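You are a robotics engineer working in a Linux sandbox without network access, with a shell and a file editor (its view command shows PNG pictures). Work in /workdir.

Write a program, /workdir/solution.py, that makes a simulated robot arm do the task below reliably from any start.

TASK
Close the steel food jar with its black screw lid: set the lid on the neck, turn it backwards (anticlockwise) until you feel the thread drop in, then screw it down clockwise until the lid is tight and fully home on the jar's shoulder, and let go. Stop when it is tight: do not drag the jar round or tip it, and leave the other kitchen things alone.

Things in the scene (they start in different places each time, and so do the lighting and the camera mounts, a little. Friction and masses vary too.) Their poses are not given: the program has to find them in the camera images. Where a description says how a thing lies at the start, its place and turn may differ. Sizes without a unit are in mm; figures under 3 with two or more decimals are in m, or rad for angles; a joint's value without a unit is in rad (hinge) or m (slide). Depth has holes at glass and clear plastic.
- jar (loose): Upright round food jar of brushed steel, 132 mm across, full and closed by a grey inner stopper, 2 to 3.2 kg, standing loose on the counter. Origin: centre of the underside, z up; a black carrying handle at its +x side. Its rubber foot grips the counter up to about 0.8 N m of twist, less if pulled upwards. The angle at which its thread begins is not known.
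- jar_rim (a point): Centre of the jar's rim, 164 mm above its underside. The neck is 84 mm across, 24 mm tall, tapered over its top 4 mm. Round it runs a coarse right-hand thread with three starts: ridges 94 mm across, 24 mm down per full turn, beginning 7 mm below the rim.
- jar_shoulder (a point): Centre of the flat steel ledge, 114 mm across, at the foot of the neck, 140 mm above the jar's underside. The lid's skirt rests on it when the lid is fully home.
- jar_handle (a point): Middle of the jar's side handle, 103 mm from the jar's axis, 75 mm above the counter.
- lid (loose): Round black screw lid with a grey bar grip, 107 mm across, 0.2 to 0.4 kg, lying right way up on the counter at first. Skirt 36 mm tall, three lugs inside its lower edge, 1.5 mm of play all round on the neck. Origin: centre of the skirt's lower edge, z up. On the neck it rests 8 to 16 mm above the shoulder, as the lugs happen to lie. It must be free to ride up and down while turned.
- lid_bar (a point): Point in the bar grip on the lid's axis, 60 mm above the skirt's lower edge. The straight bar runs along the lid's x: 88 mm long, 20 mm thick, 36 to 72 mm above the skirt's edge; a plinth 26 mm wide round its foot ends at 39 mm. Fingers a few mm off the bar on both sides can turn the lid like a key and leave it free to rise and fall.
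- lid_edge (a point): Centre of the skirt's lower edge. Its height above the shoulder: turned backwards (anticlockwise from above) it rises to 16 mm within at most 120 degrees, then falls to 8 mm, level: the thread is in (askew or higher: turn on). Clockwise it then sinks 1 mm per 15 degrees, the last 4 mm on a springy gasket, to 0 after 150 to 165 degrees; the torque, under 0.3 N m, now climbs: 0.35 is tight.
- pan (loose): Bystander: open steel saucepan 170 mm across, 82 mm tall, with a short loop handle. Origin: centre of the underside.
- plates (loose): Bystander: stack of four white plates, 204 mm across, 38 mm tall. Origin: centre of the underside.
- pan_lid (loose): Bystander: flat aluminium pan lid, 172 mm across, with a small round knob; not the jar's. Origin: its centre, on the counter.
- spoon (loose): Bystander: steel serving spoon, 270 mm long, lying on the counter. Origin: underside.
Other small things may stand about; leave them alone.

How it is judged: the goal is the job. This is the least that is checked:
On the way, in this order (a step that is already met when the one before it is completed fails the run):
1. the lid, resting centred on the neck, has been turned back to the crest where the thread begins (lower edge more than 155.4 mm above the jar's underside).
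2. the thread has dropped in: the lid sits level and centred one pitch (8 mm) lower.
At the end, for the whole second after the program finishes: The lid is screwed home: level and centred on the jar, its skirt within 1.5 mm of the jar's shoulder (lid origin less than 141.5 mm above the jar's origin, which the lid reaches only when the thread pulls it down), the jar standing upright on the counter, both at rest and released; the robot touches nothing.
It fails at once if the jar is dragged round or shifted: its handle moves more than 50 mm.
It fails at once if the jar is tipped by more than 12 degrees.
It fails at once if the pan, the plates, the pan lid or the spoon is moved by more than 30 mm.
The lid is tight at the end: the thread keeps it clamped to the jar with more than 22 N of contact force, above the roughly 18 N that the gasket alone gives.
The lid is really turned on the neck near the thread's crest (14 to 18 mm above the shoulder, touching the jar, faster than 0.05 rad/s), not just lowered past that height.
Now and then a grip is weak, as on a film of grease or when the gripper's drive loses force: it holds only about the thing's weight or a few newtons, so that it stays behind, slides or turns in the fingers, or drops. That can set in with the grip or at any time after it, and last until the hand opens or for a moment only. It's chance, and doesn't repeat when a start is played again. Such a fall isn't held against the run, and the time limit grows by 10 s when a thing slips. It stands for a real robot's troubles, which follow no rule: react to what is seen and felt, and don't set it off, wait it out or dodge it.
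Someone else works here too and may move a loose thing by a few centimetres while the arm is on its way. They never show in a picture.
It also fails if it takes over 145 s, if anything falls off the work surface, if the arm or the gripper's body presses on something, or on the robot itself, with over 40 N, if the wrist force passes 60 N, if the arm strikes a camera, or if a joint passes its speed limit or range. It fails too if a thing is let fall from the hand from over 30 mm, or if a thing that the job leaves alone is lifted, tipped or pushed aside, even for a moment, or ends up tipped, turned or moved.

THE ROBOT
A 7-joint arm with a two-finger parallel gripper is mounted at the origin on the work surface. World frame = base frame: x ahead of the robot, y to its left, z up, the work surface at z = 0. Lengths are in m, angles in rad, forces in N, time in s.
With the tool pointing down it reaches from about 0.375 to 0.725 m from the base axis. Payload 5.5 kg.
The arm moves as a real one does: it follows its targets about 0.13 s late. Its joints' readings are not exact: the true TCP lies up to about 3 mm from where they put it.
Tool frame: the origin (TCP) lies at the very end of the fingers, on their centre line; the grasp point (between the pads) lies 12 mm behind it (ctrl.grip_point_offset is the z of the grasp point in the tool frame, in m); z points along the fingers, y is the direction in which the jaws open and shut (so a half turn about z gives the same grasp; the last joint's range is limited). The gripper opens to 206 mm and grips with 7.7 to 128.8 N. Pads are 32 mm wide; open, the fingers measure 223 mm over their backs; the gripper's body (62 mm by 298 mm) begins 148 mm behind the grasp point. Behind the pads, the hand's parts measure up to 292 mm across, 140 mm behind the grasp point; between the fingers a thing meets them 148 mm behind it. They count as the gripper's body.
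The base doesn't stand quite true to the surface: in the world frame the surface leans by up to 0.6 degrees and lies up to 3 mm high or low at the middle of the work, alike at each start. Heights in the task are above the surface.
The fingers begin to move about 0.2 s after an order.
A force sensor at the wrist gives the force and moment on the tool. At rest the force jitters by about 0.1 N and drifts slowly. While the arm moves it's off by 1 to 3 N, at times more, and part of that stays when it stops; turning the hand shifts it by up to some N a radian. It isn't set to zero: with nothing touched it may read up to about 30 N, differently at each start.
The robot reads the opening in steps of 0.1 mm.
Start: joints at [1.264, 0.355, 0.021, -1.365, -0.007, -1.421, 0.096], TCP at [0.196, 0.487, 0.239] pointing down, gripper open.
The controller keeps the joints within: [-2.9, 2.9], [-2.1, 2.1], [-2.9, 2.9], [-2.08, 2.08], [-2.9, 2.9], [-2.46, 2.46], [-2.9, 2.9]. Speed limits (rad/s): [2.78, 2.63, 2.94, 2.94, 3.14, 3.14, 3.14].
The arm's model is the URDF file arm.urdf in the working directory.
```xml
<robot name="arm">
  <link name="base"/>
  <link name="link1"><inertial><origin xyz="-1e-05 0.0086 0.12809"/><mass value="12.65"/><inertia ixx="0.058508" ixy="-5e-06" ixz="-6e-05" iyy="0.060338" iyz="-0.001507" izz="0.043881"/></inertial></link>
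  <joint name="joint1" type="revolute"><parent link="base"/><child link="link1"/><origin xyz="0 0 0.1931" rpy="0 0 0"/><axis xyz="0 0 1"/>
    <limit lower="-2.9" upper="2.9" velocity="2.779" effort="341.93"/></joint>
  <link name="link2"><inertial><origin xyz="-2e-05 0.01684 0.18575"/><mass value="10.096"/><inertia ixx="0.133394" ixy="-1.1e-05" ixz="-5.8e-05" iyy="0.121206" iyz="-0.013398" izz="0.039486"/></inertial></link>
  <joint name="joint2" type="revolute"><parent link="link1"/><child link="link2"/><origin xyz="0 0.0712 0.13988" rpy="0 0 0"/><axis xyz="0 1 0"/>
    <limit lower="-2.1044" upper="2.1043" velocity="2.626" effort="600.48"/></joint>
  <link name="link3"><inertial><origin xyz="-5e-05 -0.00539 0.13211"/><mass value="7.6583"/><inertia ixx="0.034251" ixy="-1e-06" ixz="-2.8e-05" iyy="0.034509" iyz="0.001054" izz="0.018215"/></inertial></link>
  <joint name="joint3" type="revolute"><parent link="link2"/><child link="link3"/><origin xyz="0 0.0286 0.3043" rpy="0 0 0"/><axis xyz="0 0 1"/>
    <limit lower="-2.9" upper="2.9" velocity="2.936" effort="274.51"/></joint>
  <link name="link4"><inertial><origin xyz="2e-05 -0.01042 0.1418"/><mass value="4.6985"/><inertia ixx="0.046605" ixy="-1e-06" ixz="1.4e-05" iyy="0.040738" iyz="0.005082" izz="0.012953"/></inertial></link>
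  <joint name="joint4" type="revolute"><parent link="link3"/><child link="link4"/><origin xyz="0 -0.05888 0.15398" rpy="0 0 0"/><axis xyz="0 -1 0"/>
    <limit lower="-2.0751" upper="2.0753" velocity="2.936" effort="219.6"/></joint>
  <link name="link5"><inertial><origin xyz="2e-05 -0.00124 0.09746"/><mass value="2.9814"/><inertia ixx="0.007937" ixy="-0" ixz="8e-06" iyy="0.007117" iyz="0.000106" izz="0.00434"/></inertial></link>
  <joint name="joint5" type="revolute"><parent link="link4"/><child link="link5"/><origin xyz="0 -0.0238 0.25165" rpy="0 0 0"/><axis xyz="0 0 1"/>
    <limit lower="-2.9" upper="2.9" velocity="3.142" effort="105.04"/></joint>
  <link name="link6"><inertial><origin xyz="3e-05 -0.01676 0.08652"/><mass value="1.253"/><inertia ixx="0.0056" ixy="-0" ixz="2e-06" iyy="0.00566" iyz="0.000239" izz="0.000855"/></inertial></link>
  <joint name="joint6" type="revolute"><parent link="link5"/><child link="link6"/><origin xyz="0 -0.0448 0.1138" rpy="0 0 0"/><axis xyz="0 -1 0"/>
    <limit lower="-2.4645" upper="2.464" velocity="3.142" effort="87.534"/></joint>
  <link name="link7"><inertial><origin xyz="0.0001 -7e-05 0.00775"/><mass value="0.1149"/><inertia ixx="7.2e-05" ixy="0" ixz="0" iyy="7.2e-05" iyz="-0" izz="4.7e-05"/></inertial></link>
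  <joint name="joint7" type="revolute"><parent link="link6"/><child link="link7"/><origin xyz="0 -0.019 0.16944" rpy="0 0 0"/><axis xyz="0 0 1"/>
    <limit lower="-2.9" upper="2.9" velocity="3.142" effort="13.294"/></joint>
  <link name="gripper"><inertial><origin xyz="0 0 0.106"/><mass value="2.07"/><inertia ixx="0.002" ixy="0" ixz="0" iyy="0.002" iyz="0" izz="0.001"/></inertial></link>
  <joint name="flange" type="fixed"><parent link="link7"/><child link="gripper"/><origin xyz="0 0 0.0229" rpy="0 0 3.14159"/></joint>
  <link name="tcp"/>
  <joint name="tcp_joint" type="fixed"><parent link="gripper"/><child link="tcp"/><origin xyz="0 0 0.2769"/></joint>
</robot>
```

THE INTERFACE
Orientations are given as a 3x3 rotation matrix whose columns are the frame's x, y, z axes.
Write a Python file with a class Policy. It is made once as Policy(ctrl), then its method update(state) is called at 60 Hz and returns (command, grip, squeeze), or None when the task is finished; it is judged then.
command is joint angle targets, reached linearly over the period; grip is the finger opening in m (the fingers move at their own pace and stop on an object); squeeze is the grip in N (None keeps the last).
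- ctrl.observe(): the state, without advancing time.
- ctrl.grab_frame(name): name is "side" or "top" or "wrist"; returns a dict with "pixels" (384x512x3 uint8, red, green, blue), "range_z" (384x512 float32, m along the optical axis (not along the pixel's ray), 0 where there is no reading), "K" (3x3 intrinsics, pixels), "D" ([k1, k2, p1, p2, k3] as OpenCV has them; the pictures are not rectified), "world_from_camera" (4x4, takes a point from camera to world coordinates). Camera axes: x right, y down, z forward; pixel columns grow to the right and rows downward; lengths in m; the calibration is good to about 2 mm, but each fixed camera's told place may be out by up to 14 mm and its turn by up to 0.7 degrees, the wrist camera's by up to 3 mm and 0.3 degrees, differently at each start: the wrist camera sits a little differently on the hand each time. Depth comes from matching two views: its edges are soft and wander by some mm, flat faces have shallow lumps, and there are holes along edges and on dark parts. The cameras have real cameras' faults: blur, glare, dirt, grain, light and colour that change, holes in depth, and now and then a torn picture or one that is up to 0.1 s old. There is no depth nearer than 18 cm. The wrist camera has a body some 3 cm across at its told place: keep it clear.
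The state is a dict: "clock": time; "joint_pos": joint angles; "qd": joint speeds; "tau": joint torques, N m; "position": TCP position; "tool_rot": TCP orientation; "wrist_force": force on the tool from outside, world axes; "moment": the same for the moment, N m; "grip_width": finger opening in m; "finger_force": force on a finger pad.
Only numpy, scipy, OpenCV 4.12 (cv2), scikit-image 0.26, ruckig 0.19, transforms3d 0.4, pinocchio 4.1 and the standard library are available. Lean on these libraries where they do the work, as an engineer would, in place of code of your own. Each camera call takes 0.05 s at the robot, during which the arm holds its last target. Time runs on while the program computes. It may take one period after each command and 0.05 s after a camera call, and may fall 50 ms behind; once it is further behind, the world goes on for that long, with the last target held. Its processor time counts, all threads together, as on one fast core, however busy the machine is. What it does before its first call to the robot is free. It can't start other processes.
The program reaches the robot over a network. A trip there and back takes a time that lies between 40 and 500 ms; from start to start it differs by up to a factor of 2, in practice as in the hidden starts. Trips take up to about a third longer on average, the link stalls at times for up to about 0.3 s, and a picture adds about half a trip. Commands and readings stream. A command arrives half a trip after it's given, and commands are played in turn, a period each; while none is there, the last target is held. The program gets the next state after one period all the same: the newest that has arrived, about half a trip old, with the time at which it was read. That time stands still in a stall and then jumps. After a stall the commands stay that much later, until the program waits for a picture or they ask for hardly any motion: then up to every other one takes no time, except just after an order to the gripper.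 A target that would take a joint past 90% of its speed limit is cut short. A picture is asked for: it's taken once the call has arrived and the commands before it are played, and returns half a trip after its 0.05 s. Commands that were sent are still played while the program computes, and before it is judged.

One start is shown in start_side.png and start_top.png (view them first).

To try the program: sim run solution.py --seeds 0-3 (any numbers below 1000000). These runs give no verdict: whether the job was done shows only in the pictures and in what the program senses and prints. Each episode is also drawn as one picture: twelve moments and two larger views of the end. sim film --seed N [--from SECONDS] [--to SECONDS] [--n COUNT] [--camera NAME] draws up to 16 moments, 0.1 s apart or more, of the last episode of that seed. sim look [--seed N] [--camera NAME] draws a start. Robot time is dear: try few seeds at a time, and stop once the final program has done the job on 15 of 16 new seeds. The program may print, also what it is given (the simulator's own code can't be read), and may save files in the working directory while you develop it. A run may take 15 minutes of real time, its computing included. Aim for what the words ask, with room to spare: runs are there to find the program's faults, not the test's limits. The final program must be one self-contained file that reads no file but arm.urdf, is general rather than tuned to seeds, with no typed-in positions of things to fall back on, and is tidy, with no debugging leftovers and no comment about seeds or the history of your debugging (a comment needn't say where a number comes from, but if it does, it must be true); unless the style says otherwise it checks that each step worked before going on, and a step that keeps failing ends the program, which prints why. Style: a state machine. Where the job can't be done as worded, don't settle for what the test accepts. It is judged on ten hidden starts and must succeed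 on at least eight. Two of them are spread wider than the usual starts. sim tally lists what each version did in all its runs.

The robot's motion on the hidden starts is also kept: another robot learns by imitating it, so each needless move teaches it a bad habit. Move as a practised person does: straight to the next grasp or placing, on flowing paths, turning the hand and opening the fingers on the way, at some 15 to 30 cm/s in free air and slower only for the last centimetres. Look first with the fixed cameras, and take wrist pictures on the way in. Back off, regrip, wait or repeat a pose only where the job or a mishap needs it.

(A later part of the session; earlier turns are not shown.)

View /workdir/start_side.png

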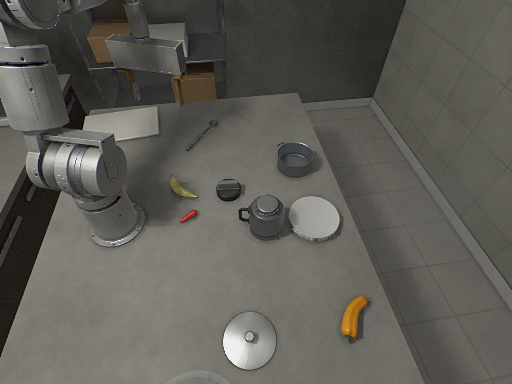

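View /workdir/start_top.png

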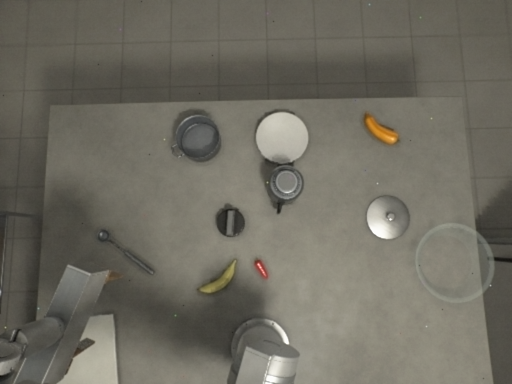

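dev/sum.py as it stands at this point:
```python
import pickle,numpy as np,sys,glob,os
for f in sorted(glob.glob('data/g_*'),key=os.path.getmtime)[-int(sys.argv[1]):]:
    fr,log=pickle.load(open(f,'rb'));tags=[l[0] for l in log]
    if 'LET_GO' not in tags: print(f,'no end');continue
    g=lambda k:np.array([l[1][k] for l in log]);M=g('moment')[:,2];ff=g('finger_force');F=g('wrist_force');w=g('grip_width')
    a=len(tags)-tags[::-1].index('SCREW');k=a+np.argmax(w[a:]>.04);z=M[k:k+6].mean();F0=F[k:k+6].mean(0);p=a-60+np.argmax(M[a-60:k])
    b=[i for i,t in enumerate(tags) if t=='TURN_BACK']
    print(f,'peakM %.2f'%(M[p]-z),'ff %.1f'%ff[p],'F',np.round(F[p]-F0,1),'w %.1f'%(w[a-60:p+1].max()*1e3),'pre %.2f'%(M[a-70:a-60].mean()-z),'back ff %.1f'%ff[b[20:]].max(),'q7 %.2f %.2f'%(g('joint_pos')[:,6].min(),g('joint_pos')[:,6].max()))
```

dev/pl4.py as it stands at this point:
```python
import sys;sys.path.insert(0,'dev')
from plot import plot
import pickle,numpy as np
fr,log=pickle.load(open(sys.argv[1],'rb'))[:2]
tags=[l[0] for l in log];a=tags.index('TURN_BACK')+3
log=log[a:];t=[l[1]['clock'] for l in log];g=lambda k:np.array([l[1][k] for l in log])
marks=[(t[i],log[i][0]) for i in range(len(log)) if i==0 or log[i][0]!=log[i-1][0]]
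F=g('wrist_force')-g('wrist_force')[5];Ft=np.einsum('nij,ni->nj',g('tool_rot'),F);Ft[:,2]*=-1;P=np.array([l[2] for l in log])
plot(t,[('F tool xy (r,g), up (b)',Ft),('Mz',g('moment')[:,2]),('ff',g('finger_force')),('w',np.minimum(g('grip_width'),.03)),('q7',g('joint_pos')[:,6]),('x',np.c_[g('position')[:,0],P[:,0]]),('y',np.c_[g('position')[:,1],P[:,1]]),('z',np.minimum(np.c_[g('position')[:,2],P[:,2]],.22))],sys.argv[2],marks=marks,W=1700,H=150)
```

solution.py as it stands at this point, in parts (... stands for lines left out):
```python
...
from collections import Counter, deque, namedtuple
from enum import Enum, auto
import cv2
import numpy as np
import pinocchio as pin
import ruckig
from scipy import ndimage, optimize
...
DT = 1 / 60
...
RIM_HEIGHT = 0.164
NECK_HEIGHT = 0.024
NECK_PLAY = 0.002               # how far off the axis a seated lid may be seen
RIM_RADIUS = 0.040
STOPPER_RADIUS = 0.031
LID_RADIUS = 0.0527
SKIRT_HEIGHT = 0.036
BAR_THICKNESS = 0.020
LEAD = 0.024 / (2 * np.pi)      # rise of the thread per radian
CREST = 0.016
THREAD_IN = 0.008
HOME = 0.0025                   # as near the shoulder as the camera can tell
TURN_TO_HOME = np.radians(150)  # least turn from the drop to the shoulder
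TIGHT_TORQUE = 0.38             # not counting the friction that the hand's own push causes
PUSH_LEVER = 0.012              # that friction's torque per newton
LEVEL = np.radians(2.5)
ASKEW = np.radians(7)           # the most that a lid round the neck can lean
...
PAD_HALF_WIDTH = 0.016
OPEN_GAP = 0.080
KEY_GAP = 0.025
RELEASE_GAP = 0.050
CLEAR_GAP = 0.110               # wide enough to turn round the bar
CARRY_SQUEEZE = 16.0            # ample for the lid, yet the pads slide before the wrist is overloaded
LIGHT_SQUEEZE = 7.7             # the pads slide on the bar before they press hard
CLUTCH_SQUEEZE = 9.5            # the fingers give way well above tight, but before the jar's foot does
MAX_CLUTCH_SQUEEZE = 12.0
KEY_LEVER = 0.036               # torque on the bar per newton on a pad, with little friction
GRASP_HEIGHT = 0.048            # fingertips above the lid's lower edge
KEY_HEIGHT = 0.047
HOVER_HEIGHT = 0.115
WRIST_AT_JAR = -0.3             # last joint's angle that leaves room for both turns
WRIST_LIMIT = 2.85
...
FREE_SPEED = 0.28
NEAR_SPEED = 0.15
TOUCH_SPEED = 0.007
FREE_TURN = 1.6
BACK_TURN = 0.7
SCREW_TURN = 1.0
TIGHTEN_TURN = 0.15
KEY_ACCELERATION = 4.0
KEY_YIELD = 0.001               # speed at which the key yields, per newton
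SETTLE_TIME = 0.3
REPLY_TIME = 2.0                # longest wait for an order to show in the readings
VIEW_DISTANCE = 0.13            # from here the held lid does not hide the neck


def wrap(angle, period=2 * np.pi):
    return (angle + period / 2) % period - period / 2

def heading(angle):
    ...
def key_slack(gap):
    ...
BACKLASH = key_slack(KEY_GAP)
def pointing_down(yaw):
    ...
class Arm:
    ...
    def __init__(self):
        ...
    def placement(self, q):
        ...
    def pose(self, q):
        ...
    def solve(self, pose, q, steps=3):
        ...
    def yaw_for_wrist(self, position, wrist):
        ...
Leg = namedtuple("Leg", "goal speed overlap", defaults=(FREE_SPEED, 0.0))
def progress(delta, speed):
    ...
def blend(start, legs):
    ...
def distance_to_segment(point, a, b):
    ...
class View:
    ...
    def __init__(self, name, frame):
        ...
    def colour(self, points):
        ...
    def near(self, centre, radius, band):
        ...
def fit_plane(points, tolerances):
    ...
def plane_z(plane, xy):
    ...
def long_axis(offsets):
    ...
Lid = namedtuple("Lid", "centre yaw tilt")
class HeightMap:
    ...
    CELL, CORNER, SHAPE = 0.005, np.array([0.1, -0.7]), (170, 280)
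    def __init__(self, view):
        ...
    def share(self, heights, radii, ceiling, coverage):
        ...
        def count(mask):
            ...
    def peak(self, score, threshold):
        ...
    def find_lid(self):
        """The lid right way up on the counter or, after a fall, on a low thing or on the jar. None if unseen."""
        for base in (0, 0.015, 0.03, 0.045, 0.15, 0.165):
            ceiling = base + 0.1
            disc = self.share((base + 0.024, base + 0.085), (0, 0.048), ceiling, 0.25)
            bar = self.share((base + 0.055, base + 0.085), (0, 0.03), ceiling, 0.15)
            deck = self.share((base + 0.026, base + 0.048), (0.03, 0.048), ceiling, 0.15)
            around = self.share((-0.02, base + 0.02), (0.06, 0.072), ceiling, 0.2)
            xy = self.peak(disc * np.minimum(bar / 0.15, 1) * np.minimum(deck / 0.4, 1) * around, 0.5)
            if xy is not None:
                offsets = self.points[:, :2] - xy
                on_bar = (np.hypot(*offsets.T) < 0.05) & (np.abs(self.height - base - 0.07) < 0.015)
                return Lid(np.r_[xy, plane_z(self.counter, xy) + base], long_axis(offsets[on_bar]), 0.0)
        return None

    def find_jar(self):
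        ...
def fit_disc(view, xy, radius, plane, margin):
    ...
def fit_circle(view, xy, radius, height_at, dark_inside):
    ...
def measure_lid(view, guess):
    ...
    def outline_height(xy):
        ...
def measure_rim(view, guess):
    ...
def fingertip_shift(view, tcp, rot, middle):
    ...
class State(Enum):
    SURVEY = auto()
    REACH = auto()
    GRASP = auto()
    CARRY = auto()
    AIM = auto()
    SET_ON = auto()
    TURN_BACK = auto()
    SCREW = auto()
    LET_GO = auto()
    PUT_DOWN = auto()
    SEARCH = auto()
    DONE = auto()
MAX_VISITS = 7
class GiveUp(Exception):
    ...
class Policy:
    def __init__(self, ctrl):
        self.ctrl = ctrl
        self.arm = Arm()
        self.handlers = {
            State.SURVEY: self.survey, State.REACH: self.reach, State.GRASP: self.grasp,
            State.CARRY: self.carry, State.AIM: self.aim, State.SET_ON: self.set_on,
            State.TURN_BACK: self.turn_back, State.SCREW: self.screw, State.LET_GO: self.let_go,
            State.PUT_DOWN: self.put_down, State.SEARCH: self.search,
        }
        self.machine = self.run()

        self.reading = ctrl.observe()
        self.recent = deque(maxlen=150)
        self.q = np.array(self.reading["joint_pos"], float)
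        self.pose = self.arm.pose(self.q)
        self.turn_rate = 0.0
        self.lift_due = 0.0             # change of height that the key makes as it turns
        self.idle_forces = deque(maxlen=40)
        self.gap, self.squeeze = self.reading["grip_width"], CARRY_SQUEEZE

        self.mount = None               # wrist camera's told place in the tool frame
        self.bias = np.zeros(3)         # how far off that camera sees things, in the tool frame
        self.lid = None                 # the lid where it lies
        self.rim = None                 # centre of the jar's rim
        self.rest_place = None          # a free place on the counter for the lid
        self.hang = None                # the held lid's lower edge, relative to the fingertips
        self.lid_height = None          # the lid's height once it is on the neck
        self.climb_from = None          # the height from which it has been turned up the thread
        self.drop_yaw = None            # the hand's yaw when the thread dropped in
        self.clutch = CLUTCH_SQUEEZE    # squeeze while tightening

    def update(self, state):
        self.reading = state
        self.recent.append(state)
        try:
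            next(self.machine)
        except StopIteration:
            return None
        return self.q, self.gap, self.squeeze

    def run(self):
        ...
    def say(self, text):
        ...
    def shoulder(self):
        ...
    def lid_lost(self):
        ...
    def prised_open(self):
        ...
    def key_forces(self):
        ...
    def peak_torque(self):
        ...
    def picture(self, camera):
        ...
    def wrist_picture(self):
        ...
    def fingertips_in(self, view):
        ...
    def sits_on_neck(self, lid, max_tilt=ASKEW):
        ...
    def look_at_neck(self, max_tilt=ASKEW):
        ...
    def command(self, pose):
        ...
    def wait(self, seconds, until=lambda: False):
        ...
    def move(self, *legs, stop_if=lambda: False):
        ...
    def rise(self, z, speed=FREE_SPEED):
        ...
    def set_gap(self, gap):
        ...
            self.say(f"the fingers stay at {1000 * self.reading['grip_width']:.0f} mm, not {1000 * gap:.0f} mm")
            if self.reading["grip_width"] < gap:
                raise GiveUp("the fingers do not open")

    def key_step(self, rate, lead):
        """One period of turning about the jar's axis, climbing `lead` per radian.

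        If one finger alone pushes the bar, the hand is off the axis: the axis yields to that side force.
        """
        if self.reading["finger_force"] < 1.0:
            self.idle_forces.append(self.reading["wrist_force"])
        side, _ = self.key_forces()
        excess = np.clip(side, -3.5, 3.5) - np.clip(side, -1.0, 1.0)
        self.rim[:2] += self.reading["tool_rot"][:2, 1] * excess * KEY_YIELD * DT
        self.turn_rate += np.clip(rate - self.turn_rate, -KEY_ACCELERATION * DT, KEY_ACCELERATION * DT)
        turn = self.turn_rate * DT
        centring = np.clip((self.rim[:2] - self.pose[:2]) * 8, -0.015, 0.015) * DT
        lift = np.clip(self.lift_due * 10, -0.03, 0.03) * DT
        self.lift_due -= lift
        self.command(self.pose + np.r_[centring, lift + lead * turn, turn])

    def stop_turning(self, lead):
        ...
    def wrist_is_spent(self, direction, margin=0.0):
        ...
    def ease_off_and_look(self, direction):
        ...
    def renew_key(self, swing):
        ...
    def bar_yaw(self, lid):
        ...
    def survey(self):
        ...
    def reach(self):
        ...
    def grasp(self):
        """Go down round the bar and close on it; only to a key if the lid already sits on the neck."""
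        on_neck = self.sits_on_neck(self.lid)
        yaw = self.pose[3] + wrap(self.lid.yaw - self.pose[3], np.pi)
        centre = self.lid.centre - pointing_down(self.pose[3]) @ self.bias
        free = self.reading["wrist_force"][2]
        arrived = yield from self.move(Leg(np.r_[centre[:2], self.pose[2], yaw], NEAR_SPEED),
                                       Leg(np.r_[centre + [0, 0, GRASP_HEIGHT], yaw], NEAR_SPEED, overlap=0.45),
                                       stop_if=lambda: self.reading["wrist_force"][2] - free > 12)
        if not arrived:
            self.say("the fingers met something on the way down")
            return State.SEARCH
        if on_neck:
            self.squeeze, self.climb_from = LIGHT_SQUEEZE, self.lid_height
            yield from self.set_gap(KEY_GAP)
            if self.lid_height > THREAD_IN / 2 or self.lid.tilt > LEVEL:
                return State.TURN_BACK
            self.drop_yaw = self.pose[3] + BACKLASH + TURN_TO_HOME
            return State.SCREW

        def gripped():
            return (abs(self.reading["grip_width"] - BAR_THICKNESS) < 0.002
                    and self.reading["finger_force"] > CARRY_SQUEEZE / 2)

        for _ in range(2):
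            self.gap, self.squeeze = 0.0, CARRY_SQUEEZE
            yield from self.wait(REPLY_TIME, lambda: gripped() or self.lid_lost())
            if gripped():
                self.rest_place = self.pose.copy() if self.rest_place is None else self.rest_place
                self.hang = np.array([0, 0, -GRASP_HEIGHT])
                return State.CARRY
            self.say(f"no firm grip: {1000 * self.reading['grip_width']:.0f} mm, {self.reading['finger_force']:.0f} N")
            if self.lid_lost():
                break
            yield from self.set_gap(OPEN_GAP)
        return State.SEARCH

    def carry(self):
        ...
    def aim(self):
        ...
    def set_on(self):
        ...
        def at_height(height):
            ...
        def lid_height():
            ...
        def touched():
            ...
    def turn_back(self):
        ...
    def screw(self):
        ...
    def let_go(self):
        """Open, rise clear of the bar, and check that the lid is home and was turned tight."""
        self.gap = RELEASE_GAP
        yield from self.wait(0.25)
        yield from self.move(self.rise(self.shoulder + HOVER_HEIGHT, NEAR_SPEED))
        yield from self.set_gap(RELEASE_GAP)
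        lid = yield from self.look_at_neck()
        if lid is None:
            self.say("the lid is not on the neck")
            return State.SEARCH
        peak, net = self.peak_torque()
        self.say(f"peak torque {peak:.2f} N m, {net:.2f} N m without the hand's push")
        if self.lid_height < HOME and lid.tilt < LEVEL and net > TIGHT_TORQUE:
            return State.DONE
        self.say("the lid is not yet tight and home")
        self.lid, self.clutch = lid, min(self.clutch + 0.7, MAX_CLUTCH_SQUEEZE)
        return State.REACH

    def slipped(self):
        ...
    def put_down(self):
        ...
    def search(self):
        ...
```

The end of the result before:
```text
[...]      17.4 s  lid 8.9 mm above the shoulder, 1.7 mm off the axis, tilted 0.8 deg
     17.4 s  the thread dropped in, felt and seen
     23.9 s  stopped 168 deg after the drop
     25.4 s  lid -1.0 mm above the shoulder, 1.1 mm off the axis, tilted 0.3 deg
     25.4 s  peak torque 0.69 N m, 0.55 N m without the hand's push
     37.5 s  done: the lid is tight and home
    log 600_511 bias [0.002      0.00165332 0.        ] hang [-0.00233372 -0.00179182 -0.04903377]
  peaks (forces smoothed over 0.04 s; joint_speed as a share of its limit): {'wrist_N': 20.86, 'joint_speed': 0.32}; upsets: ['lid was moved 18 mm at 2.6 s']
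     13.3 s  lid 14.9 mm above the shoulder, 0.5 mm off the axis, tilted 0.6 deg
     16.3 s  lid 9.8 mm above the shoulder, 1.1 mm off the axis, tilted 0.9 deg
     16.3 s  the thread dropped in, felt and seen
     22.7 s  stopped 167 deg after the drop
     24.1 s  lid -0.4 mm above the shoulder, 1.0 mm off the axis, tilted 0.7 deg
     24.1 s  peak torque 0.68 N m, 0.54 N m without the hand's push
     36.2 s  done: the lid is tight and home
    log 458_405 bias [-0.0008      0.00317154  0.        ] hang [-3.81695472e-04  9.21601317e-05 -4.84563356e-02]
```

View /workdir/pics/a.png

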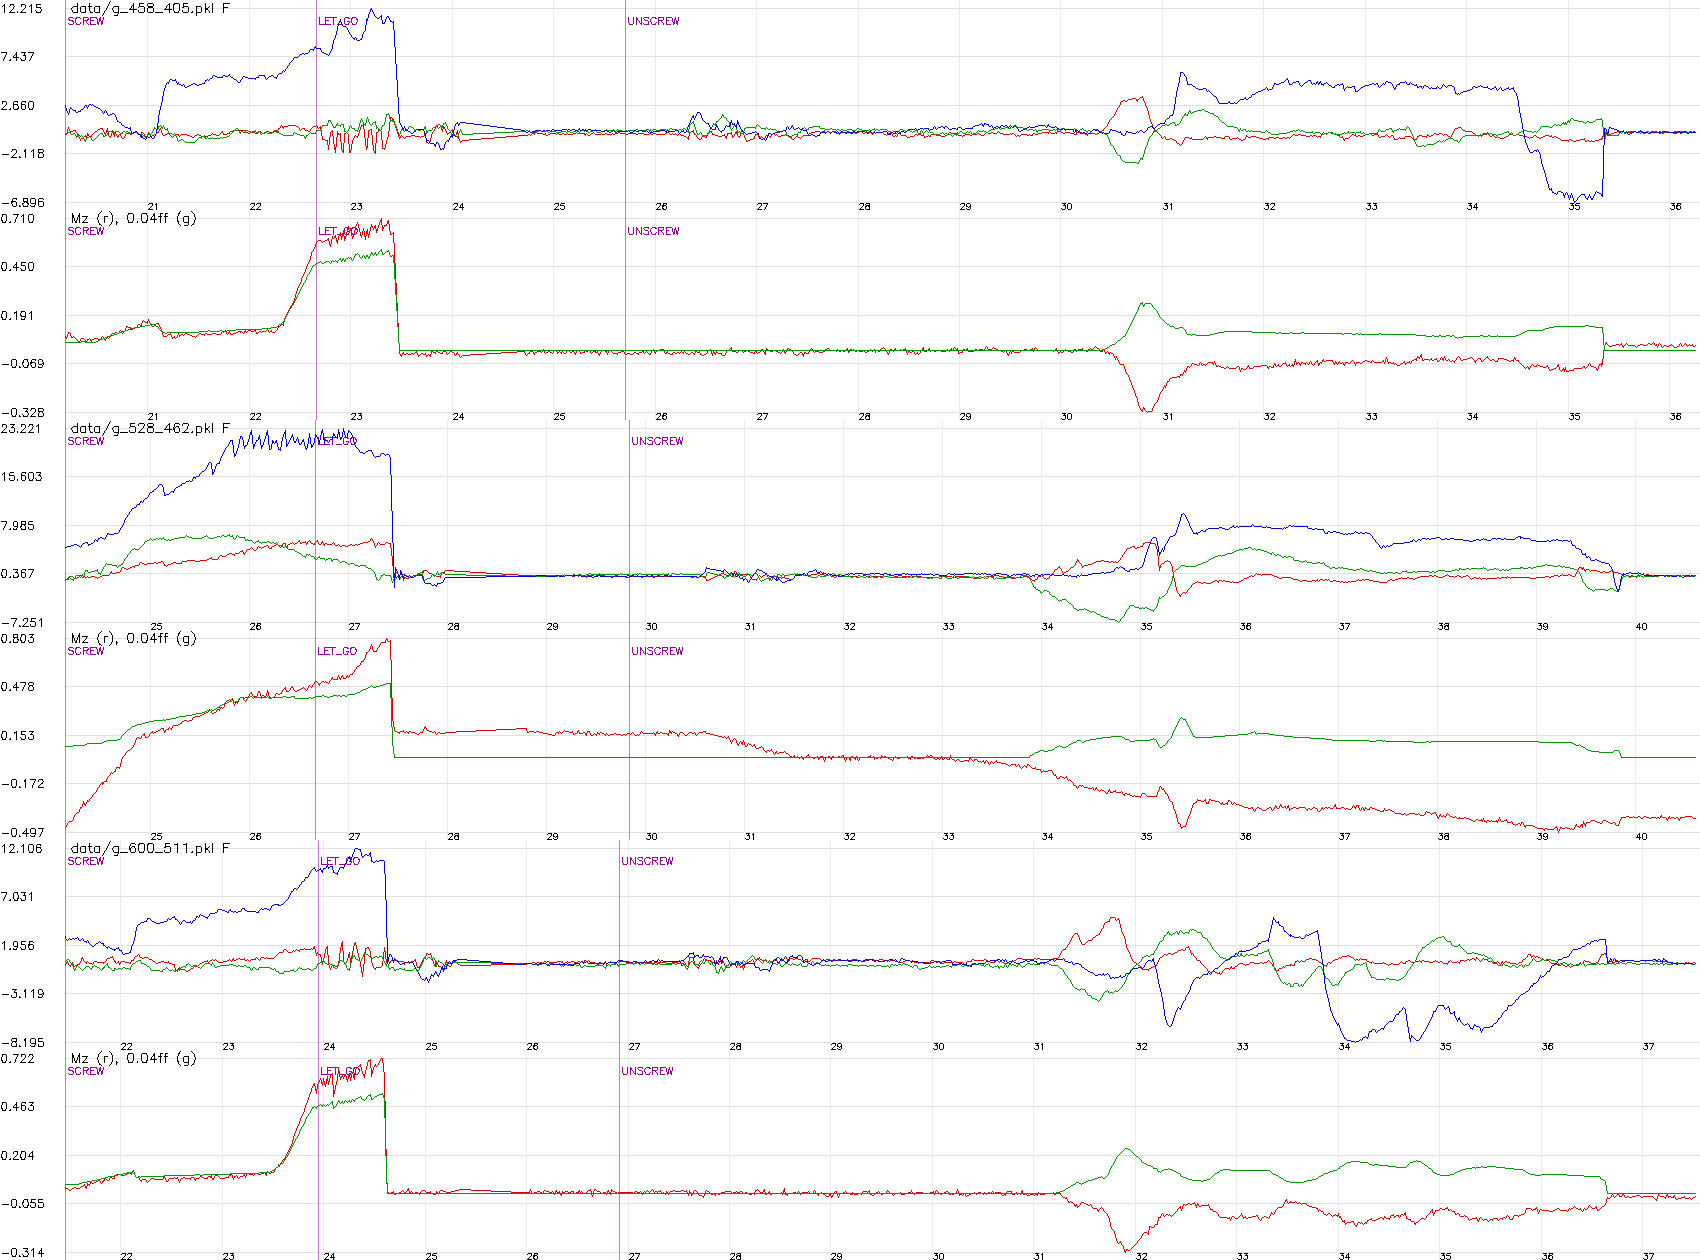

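```bash
cd /workdir; cp solution.py dev/before_trim.py; python - <<'E'
s=open('solution.py').read()
def rep(a,b,n=1):
    global s
    assert s.count(a)==n,a
    s=s.replace(a,b)
rep('''        return self.q, self.gap, self.squeeze
''','''        self.sent.append(self.q)
        self.trim *= 1.0 if self.turn_rate else 0.9
        return self.q + self.trim, self.gap, self.squeeze
''')
rep('''        self.turn_rate = 0.0
''','''        self.sent = deque([self.q], maxlen=round(REPLY_LAG / DT))
        self.trim = np.zeros(7)         # added to the joint targets against static friction
        self.turn_rate = 0.0
''')
rep('''        self.lift_due -= lift
''','''        self.lift_due -= lift
        behind = self.sent[0] - self.reading["joint_pos"]
        self.trim[:6] = np.clip(self.trim + TRIM_GAIN * behind * DT, -0.01, 0.01)[:6]
''')
rep("the axis yields to that side force.\n","the axis yields to that side force.\n        Static friction would swallow moves this small, so the joints' lasting errors are trimmed out.\n")
rep("SETTLE_TIME = 0.3\n","TRIM_GAIN = 1.0\nSETTLE_TIME = 0.3\nREPLY_LAG = 0.55                # usual time for a move to show in the readings\n")
open('solution.py','w').write(s)
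E
rm data/g_*; cat solution.py dev/tail.py > dev/x3.py; sim run dev/x3.py --seeds 100-102 | grep -E "lid|peak|log|stopp|thread"; python dev/sum.py 3; python dev/pl4.py data/g_528_462.pkl pics/a.png; python dev/pl4.py data/g_547_552.pkl pics/b.png
```

View /workdir/pics/a.png

View /workdir/pics/b.png

```text
  peaks (forces smoothed over 0.04 s; joint_speed as a share of its limit): {'wrist_N': 16.53, 'joint_speed': 0.32}
      8.2 s  the lid slipped out of the hand
     20.5 s  lid 9.4 mm above the shoulder, 0.2 mm off the axis, tilted 0.8 deg
     25.1 s  lid 8.7 mm above the shoulder, 1.6 mm off the axis, tilted 0.5 deg
     25.1 s  the thread dropped in, felt and seen
     31.2 s  stopped 167 deg after the drop
     32.6 s  lid -1.0 mm above the shoulder, 0.6 mm off the axis, tilted 0.6 deg
     32.6 s  peak torque 0.75 N m, 0.65 N m without the hand's push
     32.6 s  done: the lid is tight and home
    log 547_552 bias [-0.0016      0.00094459  0.        ] hang [ 0.00121659  0.0007121  -0.04861635]
  peaks (forces smoothed over 0.04 s; joint_speed as a share of its limit): {'wrist_N': 23.63, 'joint_speed': 0.43}
     14.7 s  lid 9.2 mm above the shoulder, 0.7 mm off the axis, tilted 1.1 deg
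     19.9 s  lid 9.8 mm above the shoulder, 2.3 mm off the axis, tilted 0.5 deg
     19.9 s  the thread dropped in, felt and seen
     27.8 s  stopped 178 deg after the drop
     29.3 s  lid -0.4 mm above the shoulder, 4.7 mm off the axis, tilted 0.7 deg
     29.3 s  peak torque 0.37 N m, 0.25 N m without the hand's push
     29.3 s  the lid is not yet tight and home
     30.9 s  lid -0.4 mm above the shoulder, 2.1 mm off the axis, tilted 0.5 deg
     35.5 s  stopped 159 deg after the drop
     37.0 s  lid -0.4 mm above the shoulder, 1.4 mm off the axis, tilted 0.6 deg
     37.0 s  peak torque 0.79 N m, 0.64 N m without the hand's push
     37.0 s  done: the lid is tight and home
    log 528_462 bias [-0.0014      0.00171364  0.        ] hang [ 1.35713027e-03  9.34519239e-05 -4.84830372e-02]
  peaks (forces smoothed over 0.04 s; joint_speed as a share of its limit): {'wrist_N': 21.72, 'joint_speed': 0.51}; upsets: ['lid was moved 26 mm at 3.8 s']
     14.4 s  lid 14.6 mm above the shoulder, 0.1 mm off the axis, tilted 0.6 deg
     17.2 s  lid 9.0 mm above the shoulder, 1.5 mm off the axis, tilted 0.9 deg
     17.2 s  the thread dropped in, felt and seen
     23.9 s  stopped 169 deg after the drop
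     25.3 s  lid -0.9 mm above the shoulder, 2.0 mm off the axis, tilted 0.5 deg
     25.3 s  peak torque 0.38 N m, 0.37 N m without the hand's push
     25.3 s  the lid is not yet tight and home
     29.8 s  the lid is not under the hand
     34.8 s  the lid is not under the hand
     39.8 s  the lid is not under the hand
     45.1 s  the lid is not under the hand
     50.2 s  the lid is not under the hand
     55.1 s  the lid is not under the hand
    log 600_511 bias [0.002      0.00159417 0.        ] hang [-0.0021961  -0.00168616 -0.04902317]
data/g_547_552.pkl peakM 0.77 ff 13.3 F [ 0.1 -1.9  7. ] w 26.6 pre 0.11 back ff 2.0 q7 -2.34 1.24
data/g_528_462.pkl peakM 0.85 ff 15.2 F [2.  4.3 8.9] w 28.3 pre -0.18 back ff 2.8 q7 -2.72 1.23
data/g_600_511.pkl peakM 0.38 ff 10.1 F [ -1.1   0.4 -19.3] w 26.4 pre 0.08 back ff 2.3 q7 -1.09 2.59
```

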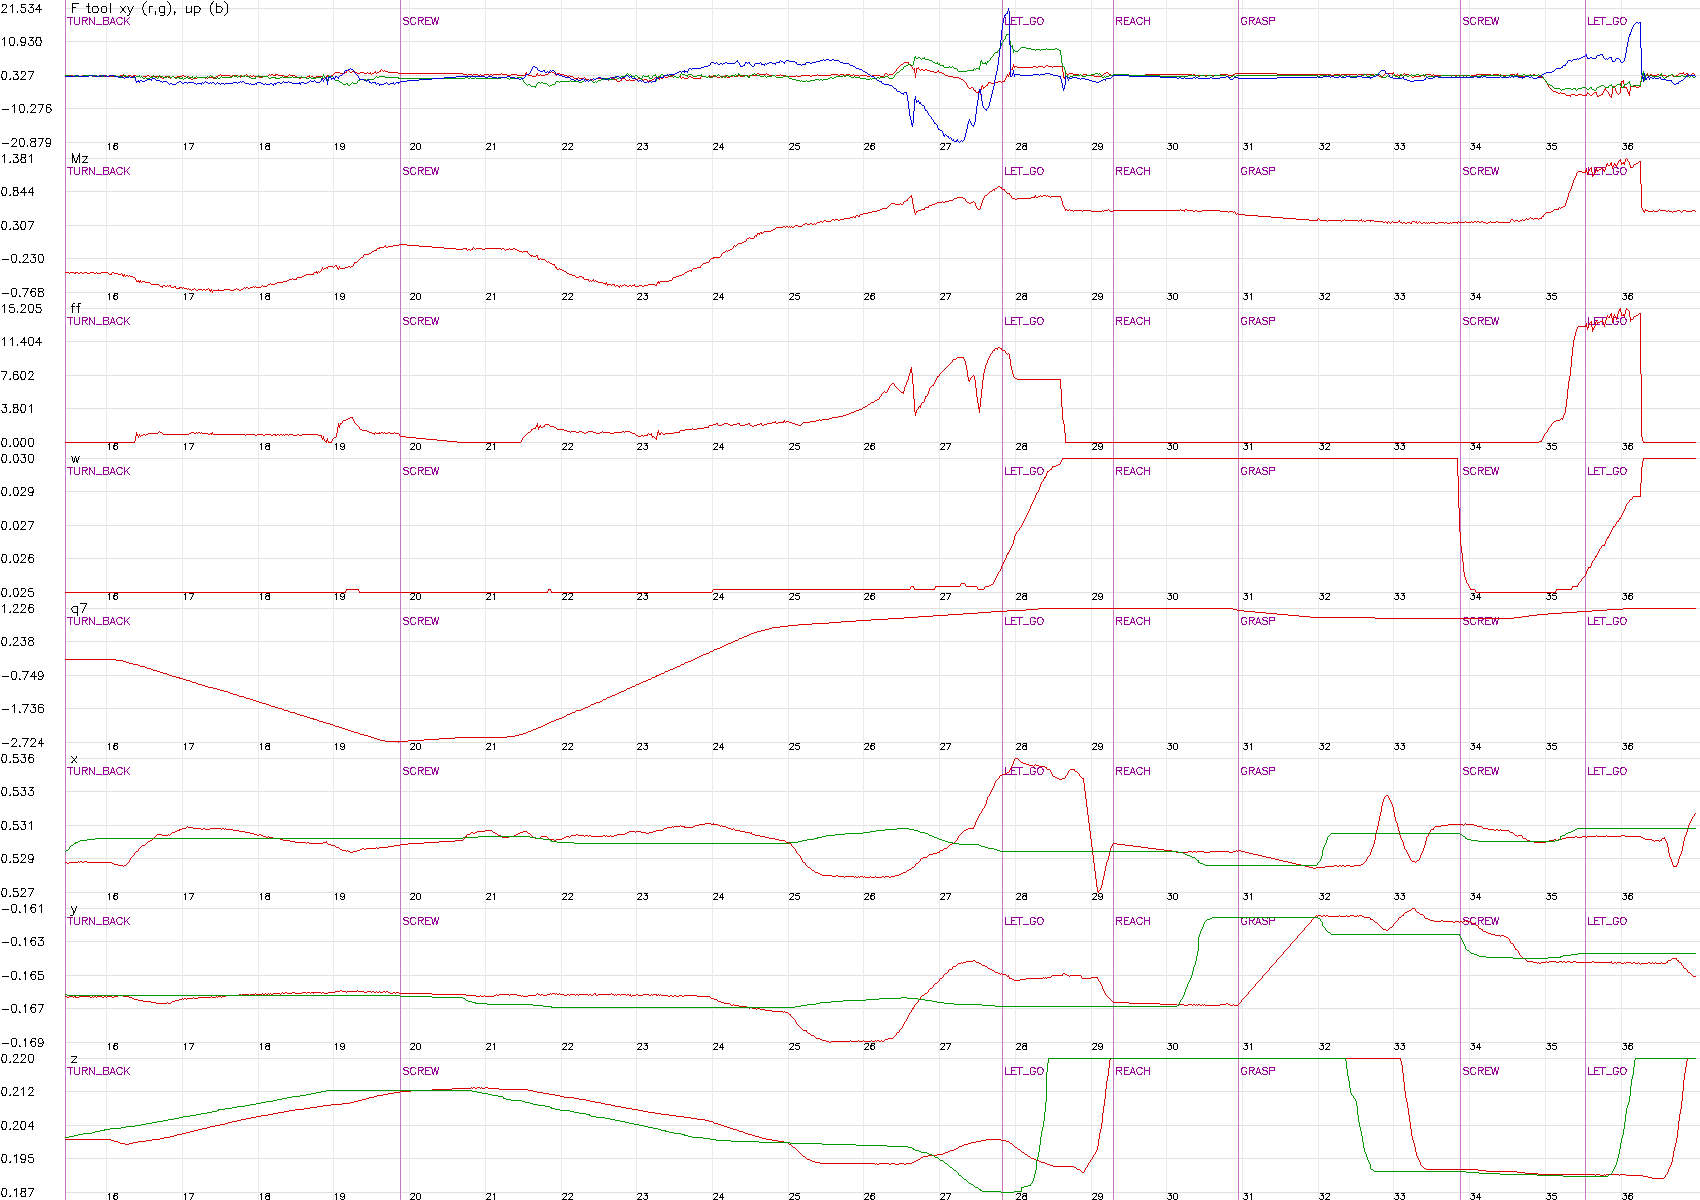

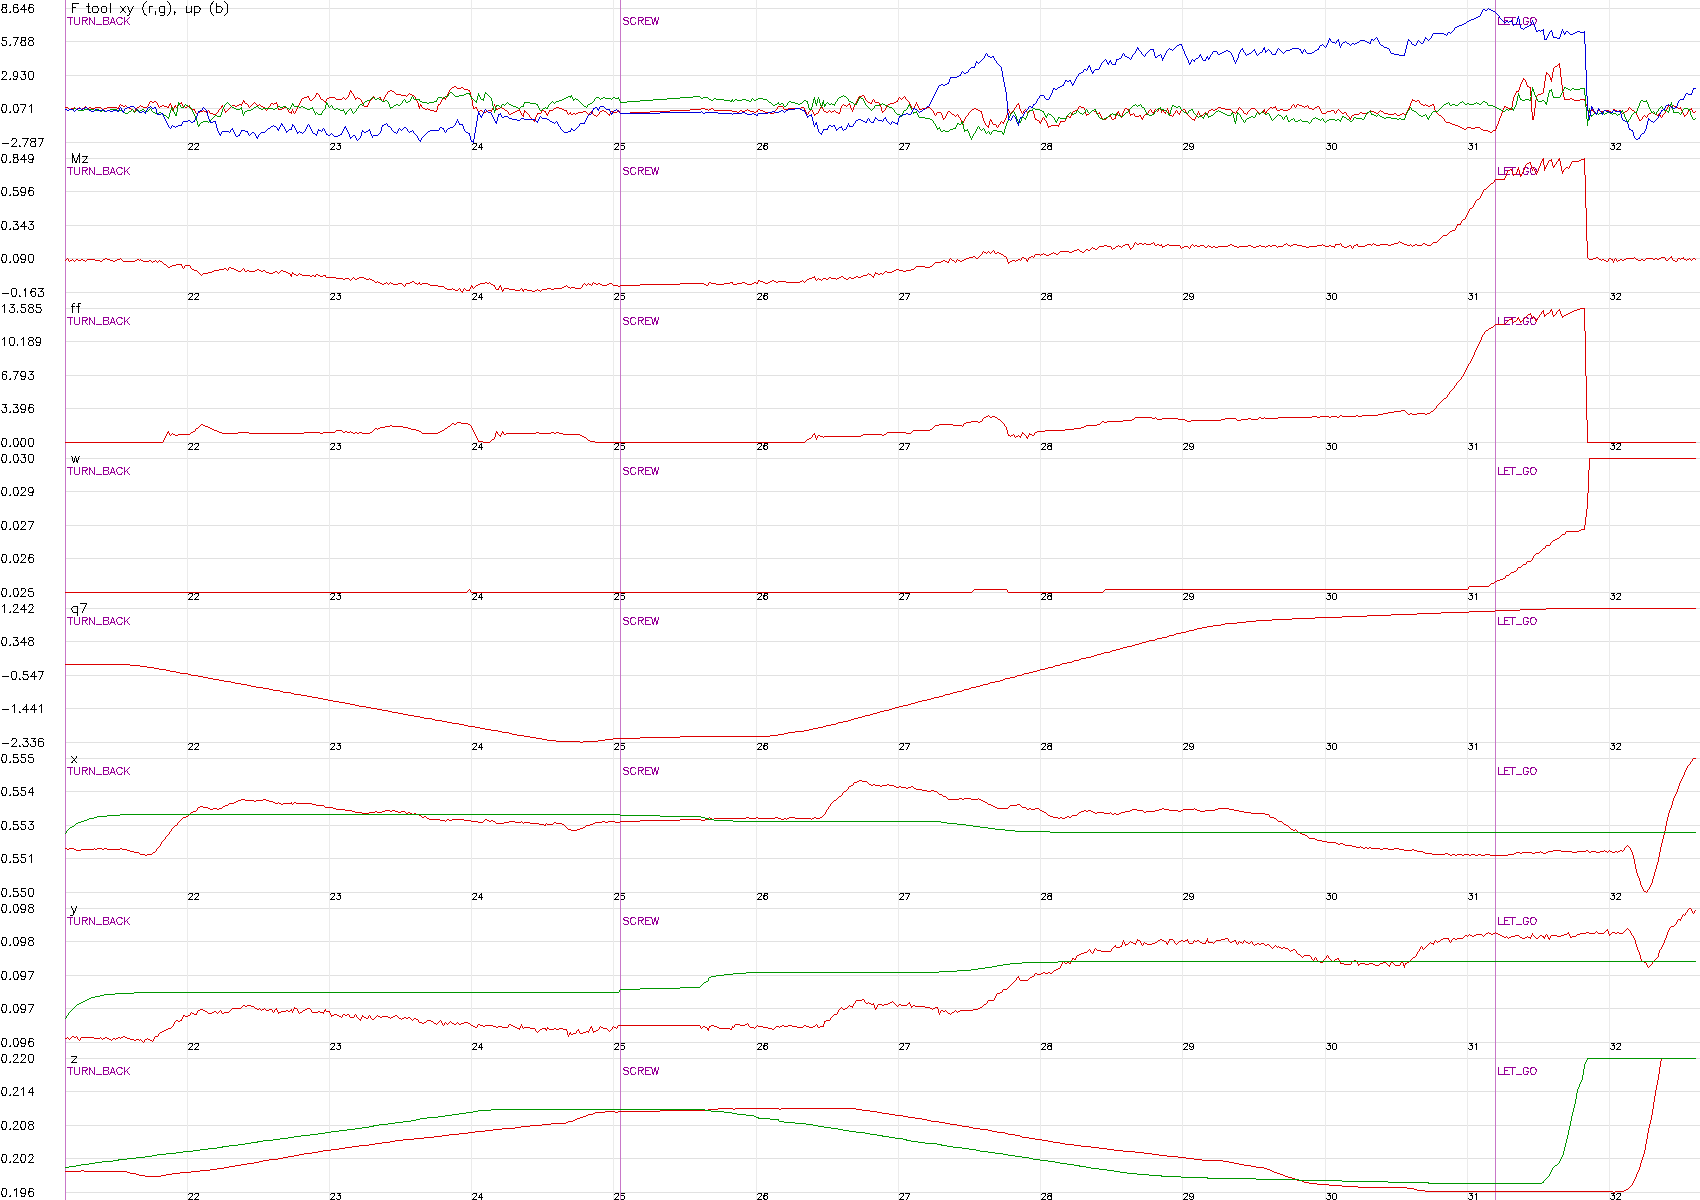

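```bash
cd /workdir; cp dev/before_trim.py solution.py; python - <<'E'
s=open('solution.py').read()
def rep(a,b,n=1):
    global s
    assert s.count(a)==n,a
    s=s.replace(a,b)
rep("(0, 0.015, 0.03, 0.045, 0.15, 0.165)","(0, 0.015, 0.03, 0.045, 0.142, 0.155, 0.168)")
rep('''            self.drop_yaw = self.pose[3] + BACKLASH + TURN_TO_HOME
''','''            self.rim[:2] = centre[:2]
            self.drop_yaw = self.pose[3] + BACKLASH + TURN_TO_HOME
''')
rep('''        self.lid, self.clutch = lid, min(self.clutch + 0.7, MAX_CLUTCH_SQUEEZE)
        return State.REACH
''','''        if self.clutch >= MAX_CLUTCH_SQUEEZE:
            raise GiveUp("the lid does not get tight")
        self.lid, self.clutch = lid, self.clutch + 0.5
        return State.GRASP if abs(self.bar_yaw(lid) - self.pose[3]) < np.pi / 2 else State.REACH
''')
rep("MAX_CLUTCH_SQUEEZE = 12.0","MAX_CLUTCH_SQUEEZE = 10.5")
rep("CLUTCH_SQUEEZE = 9.5 ","CLUTCH_SQUEEZE = 9.0 ")
open('solution.py','w').write(s)
E
cat > dev/t11.py <<'E'
import sys;sys.path.insert(0,'.')
from solution import *
import pickle,glob
for f in glob.glob('data/g_*'):
    fr,log=pickle.load(open(f,'rb'))
    for tag,n,F,st in fr[2:]:
        if tag in('LET_GO','REACH','SEARCH'): r=HeightMap(View(n,F)).find_lid();print(f,tag,n,r and r.centre.round(3))
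E
python dev/t11.py | head -30; sed -i "s/^MODES=.*/MODES=[(528,462,'none'),(600,511,'loose'),(547,552,'mid')]/" dev/inj.py;  rm data/g_*; cat solution.py dev/tail.py dev/inj.py > dev/x4.py; sim run dev/x4.py --seeds 100-102 | grep -vE "drawn"; python dev/sum.py 3
```

```text
data/g_547_552.pkl REACH wrist [ 0.557 -0.287  0.006]
data/g_547_552.pkl SEARCH wrist [ 0.558 -0.287  0.005]
data/g_547_552.pkl REACH wrist [ 0.559 -0.286  0.005]
data/g_547_552.pkl LET_GO wrist [0.552 0.098 0.147]
data/g_528_462.pkl REACH wrist [0.465 0.198 0.003]
data/g_528_462.pkl LET_GO wrist [ 0.528 -0.162  0.147]
data/g_528_462.pkl REACH wrist [ 0.53  -0.162  0.147]
data/g_528_462.pkl LET_GO wrist [ 0.529 -0.162  0.147]
data/g_600_511.pkl REACH wrist [ 0.478 -0.185  0.   ]
data/g_600_511.pkl LET_GO wrist [0.587 0.168 0.143]
data/g_600_511.pkl REACH wrist [0.589 0.173 0.143]
data/g_600_511.pkl REACH wrist [0.59  0.174 0.143]
data/g_600_511.pkl SEARCH wrist [0.59  0.173 0.143]
data/g_600_511.pkl SEARCH top [0.598 0.177 0.147]
data/g_600_511.pkl REACH wrist [0.588 0.174 0.143]
data/g_600_511.pkl REACH wrist [0.588 0.174 0.143]
data/g_600_511.pkl SEARCH wrist [0.588 0.174 0.143]
data/g_600_511.pkl SEARCH top [0.599 0.176 0.148]
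data/g_600_511.pkl REACH wrist [0.588 0.173 0.144]
data/g_600_511.pkl REACH wrist [0.588 0.174 0.144]
data/g_600_511.pkl SEARCH wrist [0.588 0.173 0.144]
data/g_600_511.pkl SEARCH top [0.598 0.177 0.148]
data/g_600_511.pkl REACH wrist [0.588 0.174 0.143]
data/g_600_511.pkl REACH wrist [0.589 0.174 0.143]
data/g_600_511.pkl SEARCH wrist [0.588 0.174 0.143]
data/g_600_511.pkl SEARCH top [0.599 0.174 0.147]
data/g_600_511.pkl REACH wrist [0.588 0.173 0.144]
data/g_600_511.pkl REACH wrist [0.588 0.173 0.144]
data/g_600_511.pkl SEARCH wrist [0.588 0.173 0.144]
data/g_600_511.pkl SEARCH top [0.598 0.176 0.147]
seed 100: ran (35.68 s, 0.3 s of it while the program computed)
  peaks (forces smoothed over 0.04 s; joint_speed as a share of its limit): {'wrist_N': 17.47, 'joint_speed': 0.32}
  printed:
      0.0 s  SURVEY
      0.0 s  REACH
    MODE mid
      4.8 s  GRASP
      7.2 s  CARRY
      9.0 s  the lid slipped out of the hand
      9.0 s  SEARCH
      9.7 s  REACH
     11.7 s  GRASP
     14.2 s  CARRY
     15.6 s  AIM
     15.9 s  SET_ON
     21.3 s  lid 9.2 mm above the shoulder, 0.5 mm off the axis, tilted 0.8 deg
     21.3 s  TURN_BACK
     25.8 s  lid 8.7 mm above the shoulder, 2.4 mm off the axis, tilted 0.6 deg
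     25.8 s  the thread dropped in, felt and seen
     25.8 s  SCREW
     32.2 s  stopped 168 deg after the drop
     32.2 s  LET_GO
     33.6 s  lid -1.0 mm above the shoulder, 2.7 mm off the axis, tilted 0.6 deg
     33.6 s  peak torque 0.63 N m, 0.51 N m without the hand's push
     33.6 s  done: the lid is tight and home
    log 547_552 bias [-0.0016      0.00114915  0.        ] hang [ 0.00033878  0.0001983  -0.04843101]
seed 101: ran (36.67 s, 0.19 s of it while the program computed)
  peaks (forces smoothed over 0.04 s; joint_speed as a share of its limit): {'wrist_N': 22.93, 'joint_speed': 0.43}
  printed:
      0.0 s  SURVEY
      0.0 s  REACH
    MODE none
      3.8 s  GRASP
      6.5 s  CARRY
      8.4 s  AIM
      8.7 s  SET_ON
     14.6 s  lid 9.3 mm above the shoulder, 1.4 mm off the axis, tilted 1.2 deg
     14.6 s  TURN_BACK
     19.9 s  lid 10.0 mm above the shoulder, 1.3 mm off the axis, tilted 0.5 deg
     19.9 s  the thread dropped in, felt and seen
     19.9 s  SCREW
     27.1 s  stopped 172 deg after the drop
     27.1 s  LET_GO
     28.4 s  lid -0.3 mm above the shoulder, 3.7 mm off the axis, tilted 0.8 deg
     28.4 s  peak torque 0.61 N m, 0.31 N m without the hand's push
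     28.4 s  the lid is not yet tight and home
     28.4 s  GRASP
     28.4 s  lid -0.3 mm above the shoulder, 2.0 mm off the axis, tilted 0.8 deg
     31.4 s  SCREW
     32.8 s  stopped 157 deg after the drop
     32.8 s  LET_GO
     34.3 s  lid -0.2 mm above the shoulder, 0.6 mm off the axis, tilted 0.5 deg
     34.3 s  peak torque 0.76 N m, 0.55 N m without the hand's push
     34.3 s  done: the lid is tight and home
    log 528_462 bias [-0.0018      0.00163562  0.        ] hang [ 0.00145305  0.00010006 -0.04834278]
seed 102: ran (36.39 s, 0.32 s of it while the program computed)
  peaks (forces smoothed over 0.04 s; joint_speed as a share of its limit): {'wrist_N': 19.86, 'joint_speed': 0.51}; upsets: ['lid was moved 26 mm at 3.8 s']
  printed:
      0.0 s  SURVEY
      0.0 s  REACH
    MODE loose
      4.5 s  GRASP
      7.2 s  CARRY
      9.0 s  AIM
      9.3 s  SET_ON
     14.4 s  lid 14.5 mm above the shoulder, 0.2 mm off the axis, tilted 0.8 deg
     14.4 s  TURN_BACK
     17.3 s  lid 8.8 mm above the shoulder, 1.7 mm off the axis, tilted 1.1 deg
     17.3 s  the thread dropped in, felt and seen
     17.3 s  SCREW
     22.0 s  LET_GO
     23.4 s  lid 0.1 mm above the shoulder, 1.9 mm off the axis, tilted 0.5 deg
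     23.4 s  peak torque 0.12 N m, 0.11 N m without the hand's push
     23.4 s  the lid is not yet tight and home
     23.4 s  REACH
     26.8 s  GRASP
     26.8 s  lid 0.1 mm above the shoulder, 2.1 mm off the axis, tilted 0.9 deg
     29.3 s  SCREW
     32.8 s  stopped 174 deg after the drop
     32.8 s  LET_GO
     34.2 s  lid -1.0 mm above the shoulder, 0.9 mm off the axis, tilted 0.8 deg
     34.2 s  peak torque 0.70 N m, 0.61 N m without the hand's push
     34.2 s  done: the lid is tight and home
    log 600_511 bias [0.002      0.00157016 0.        ] hang [-0.0022745  -0.00174635 -0.04892024]
3 run
data/g_600_511.pkl peakM 0.74 ff 13.3 F [-0.3  0.5  4.9] w 27.4 pre 0.12 back ff 5.3 q7 -1.16 2.16
data/g_547_552.pkl peakM 0.66 ff 12.8 F [-3.2  1.2  7.9] w 27.3 pre 0.24 back ff 8.6 q7 -2.37 1.26
data/g_528_462.pkl peakM 0.78 ff 13.9 F [-1.3 -5.9 10.7] w 27.7 pre -0.17 back ff 3.6 q7 -2.72 1.12
```

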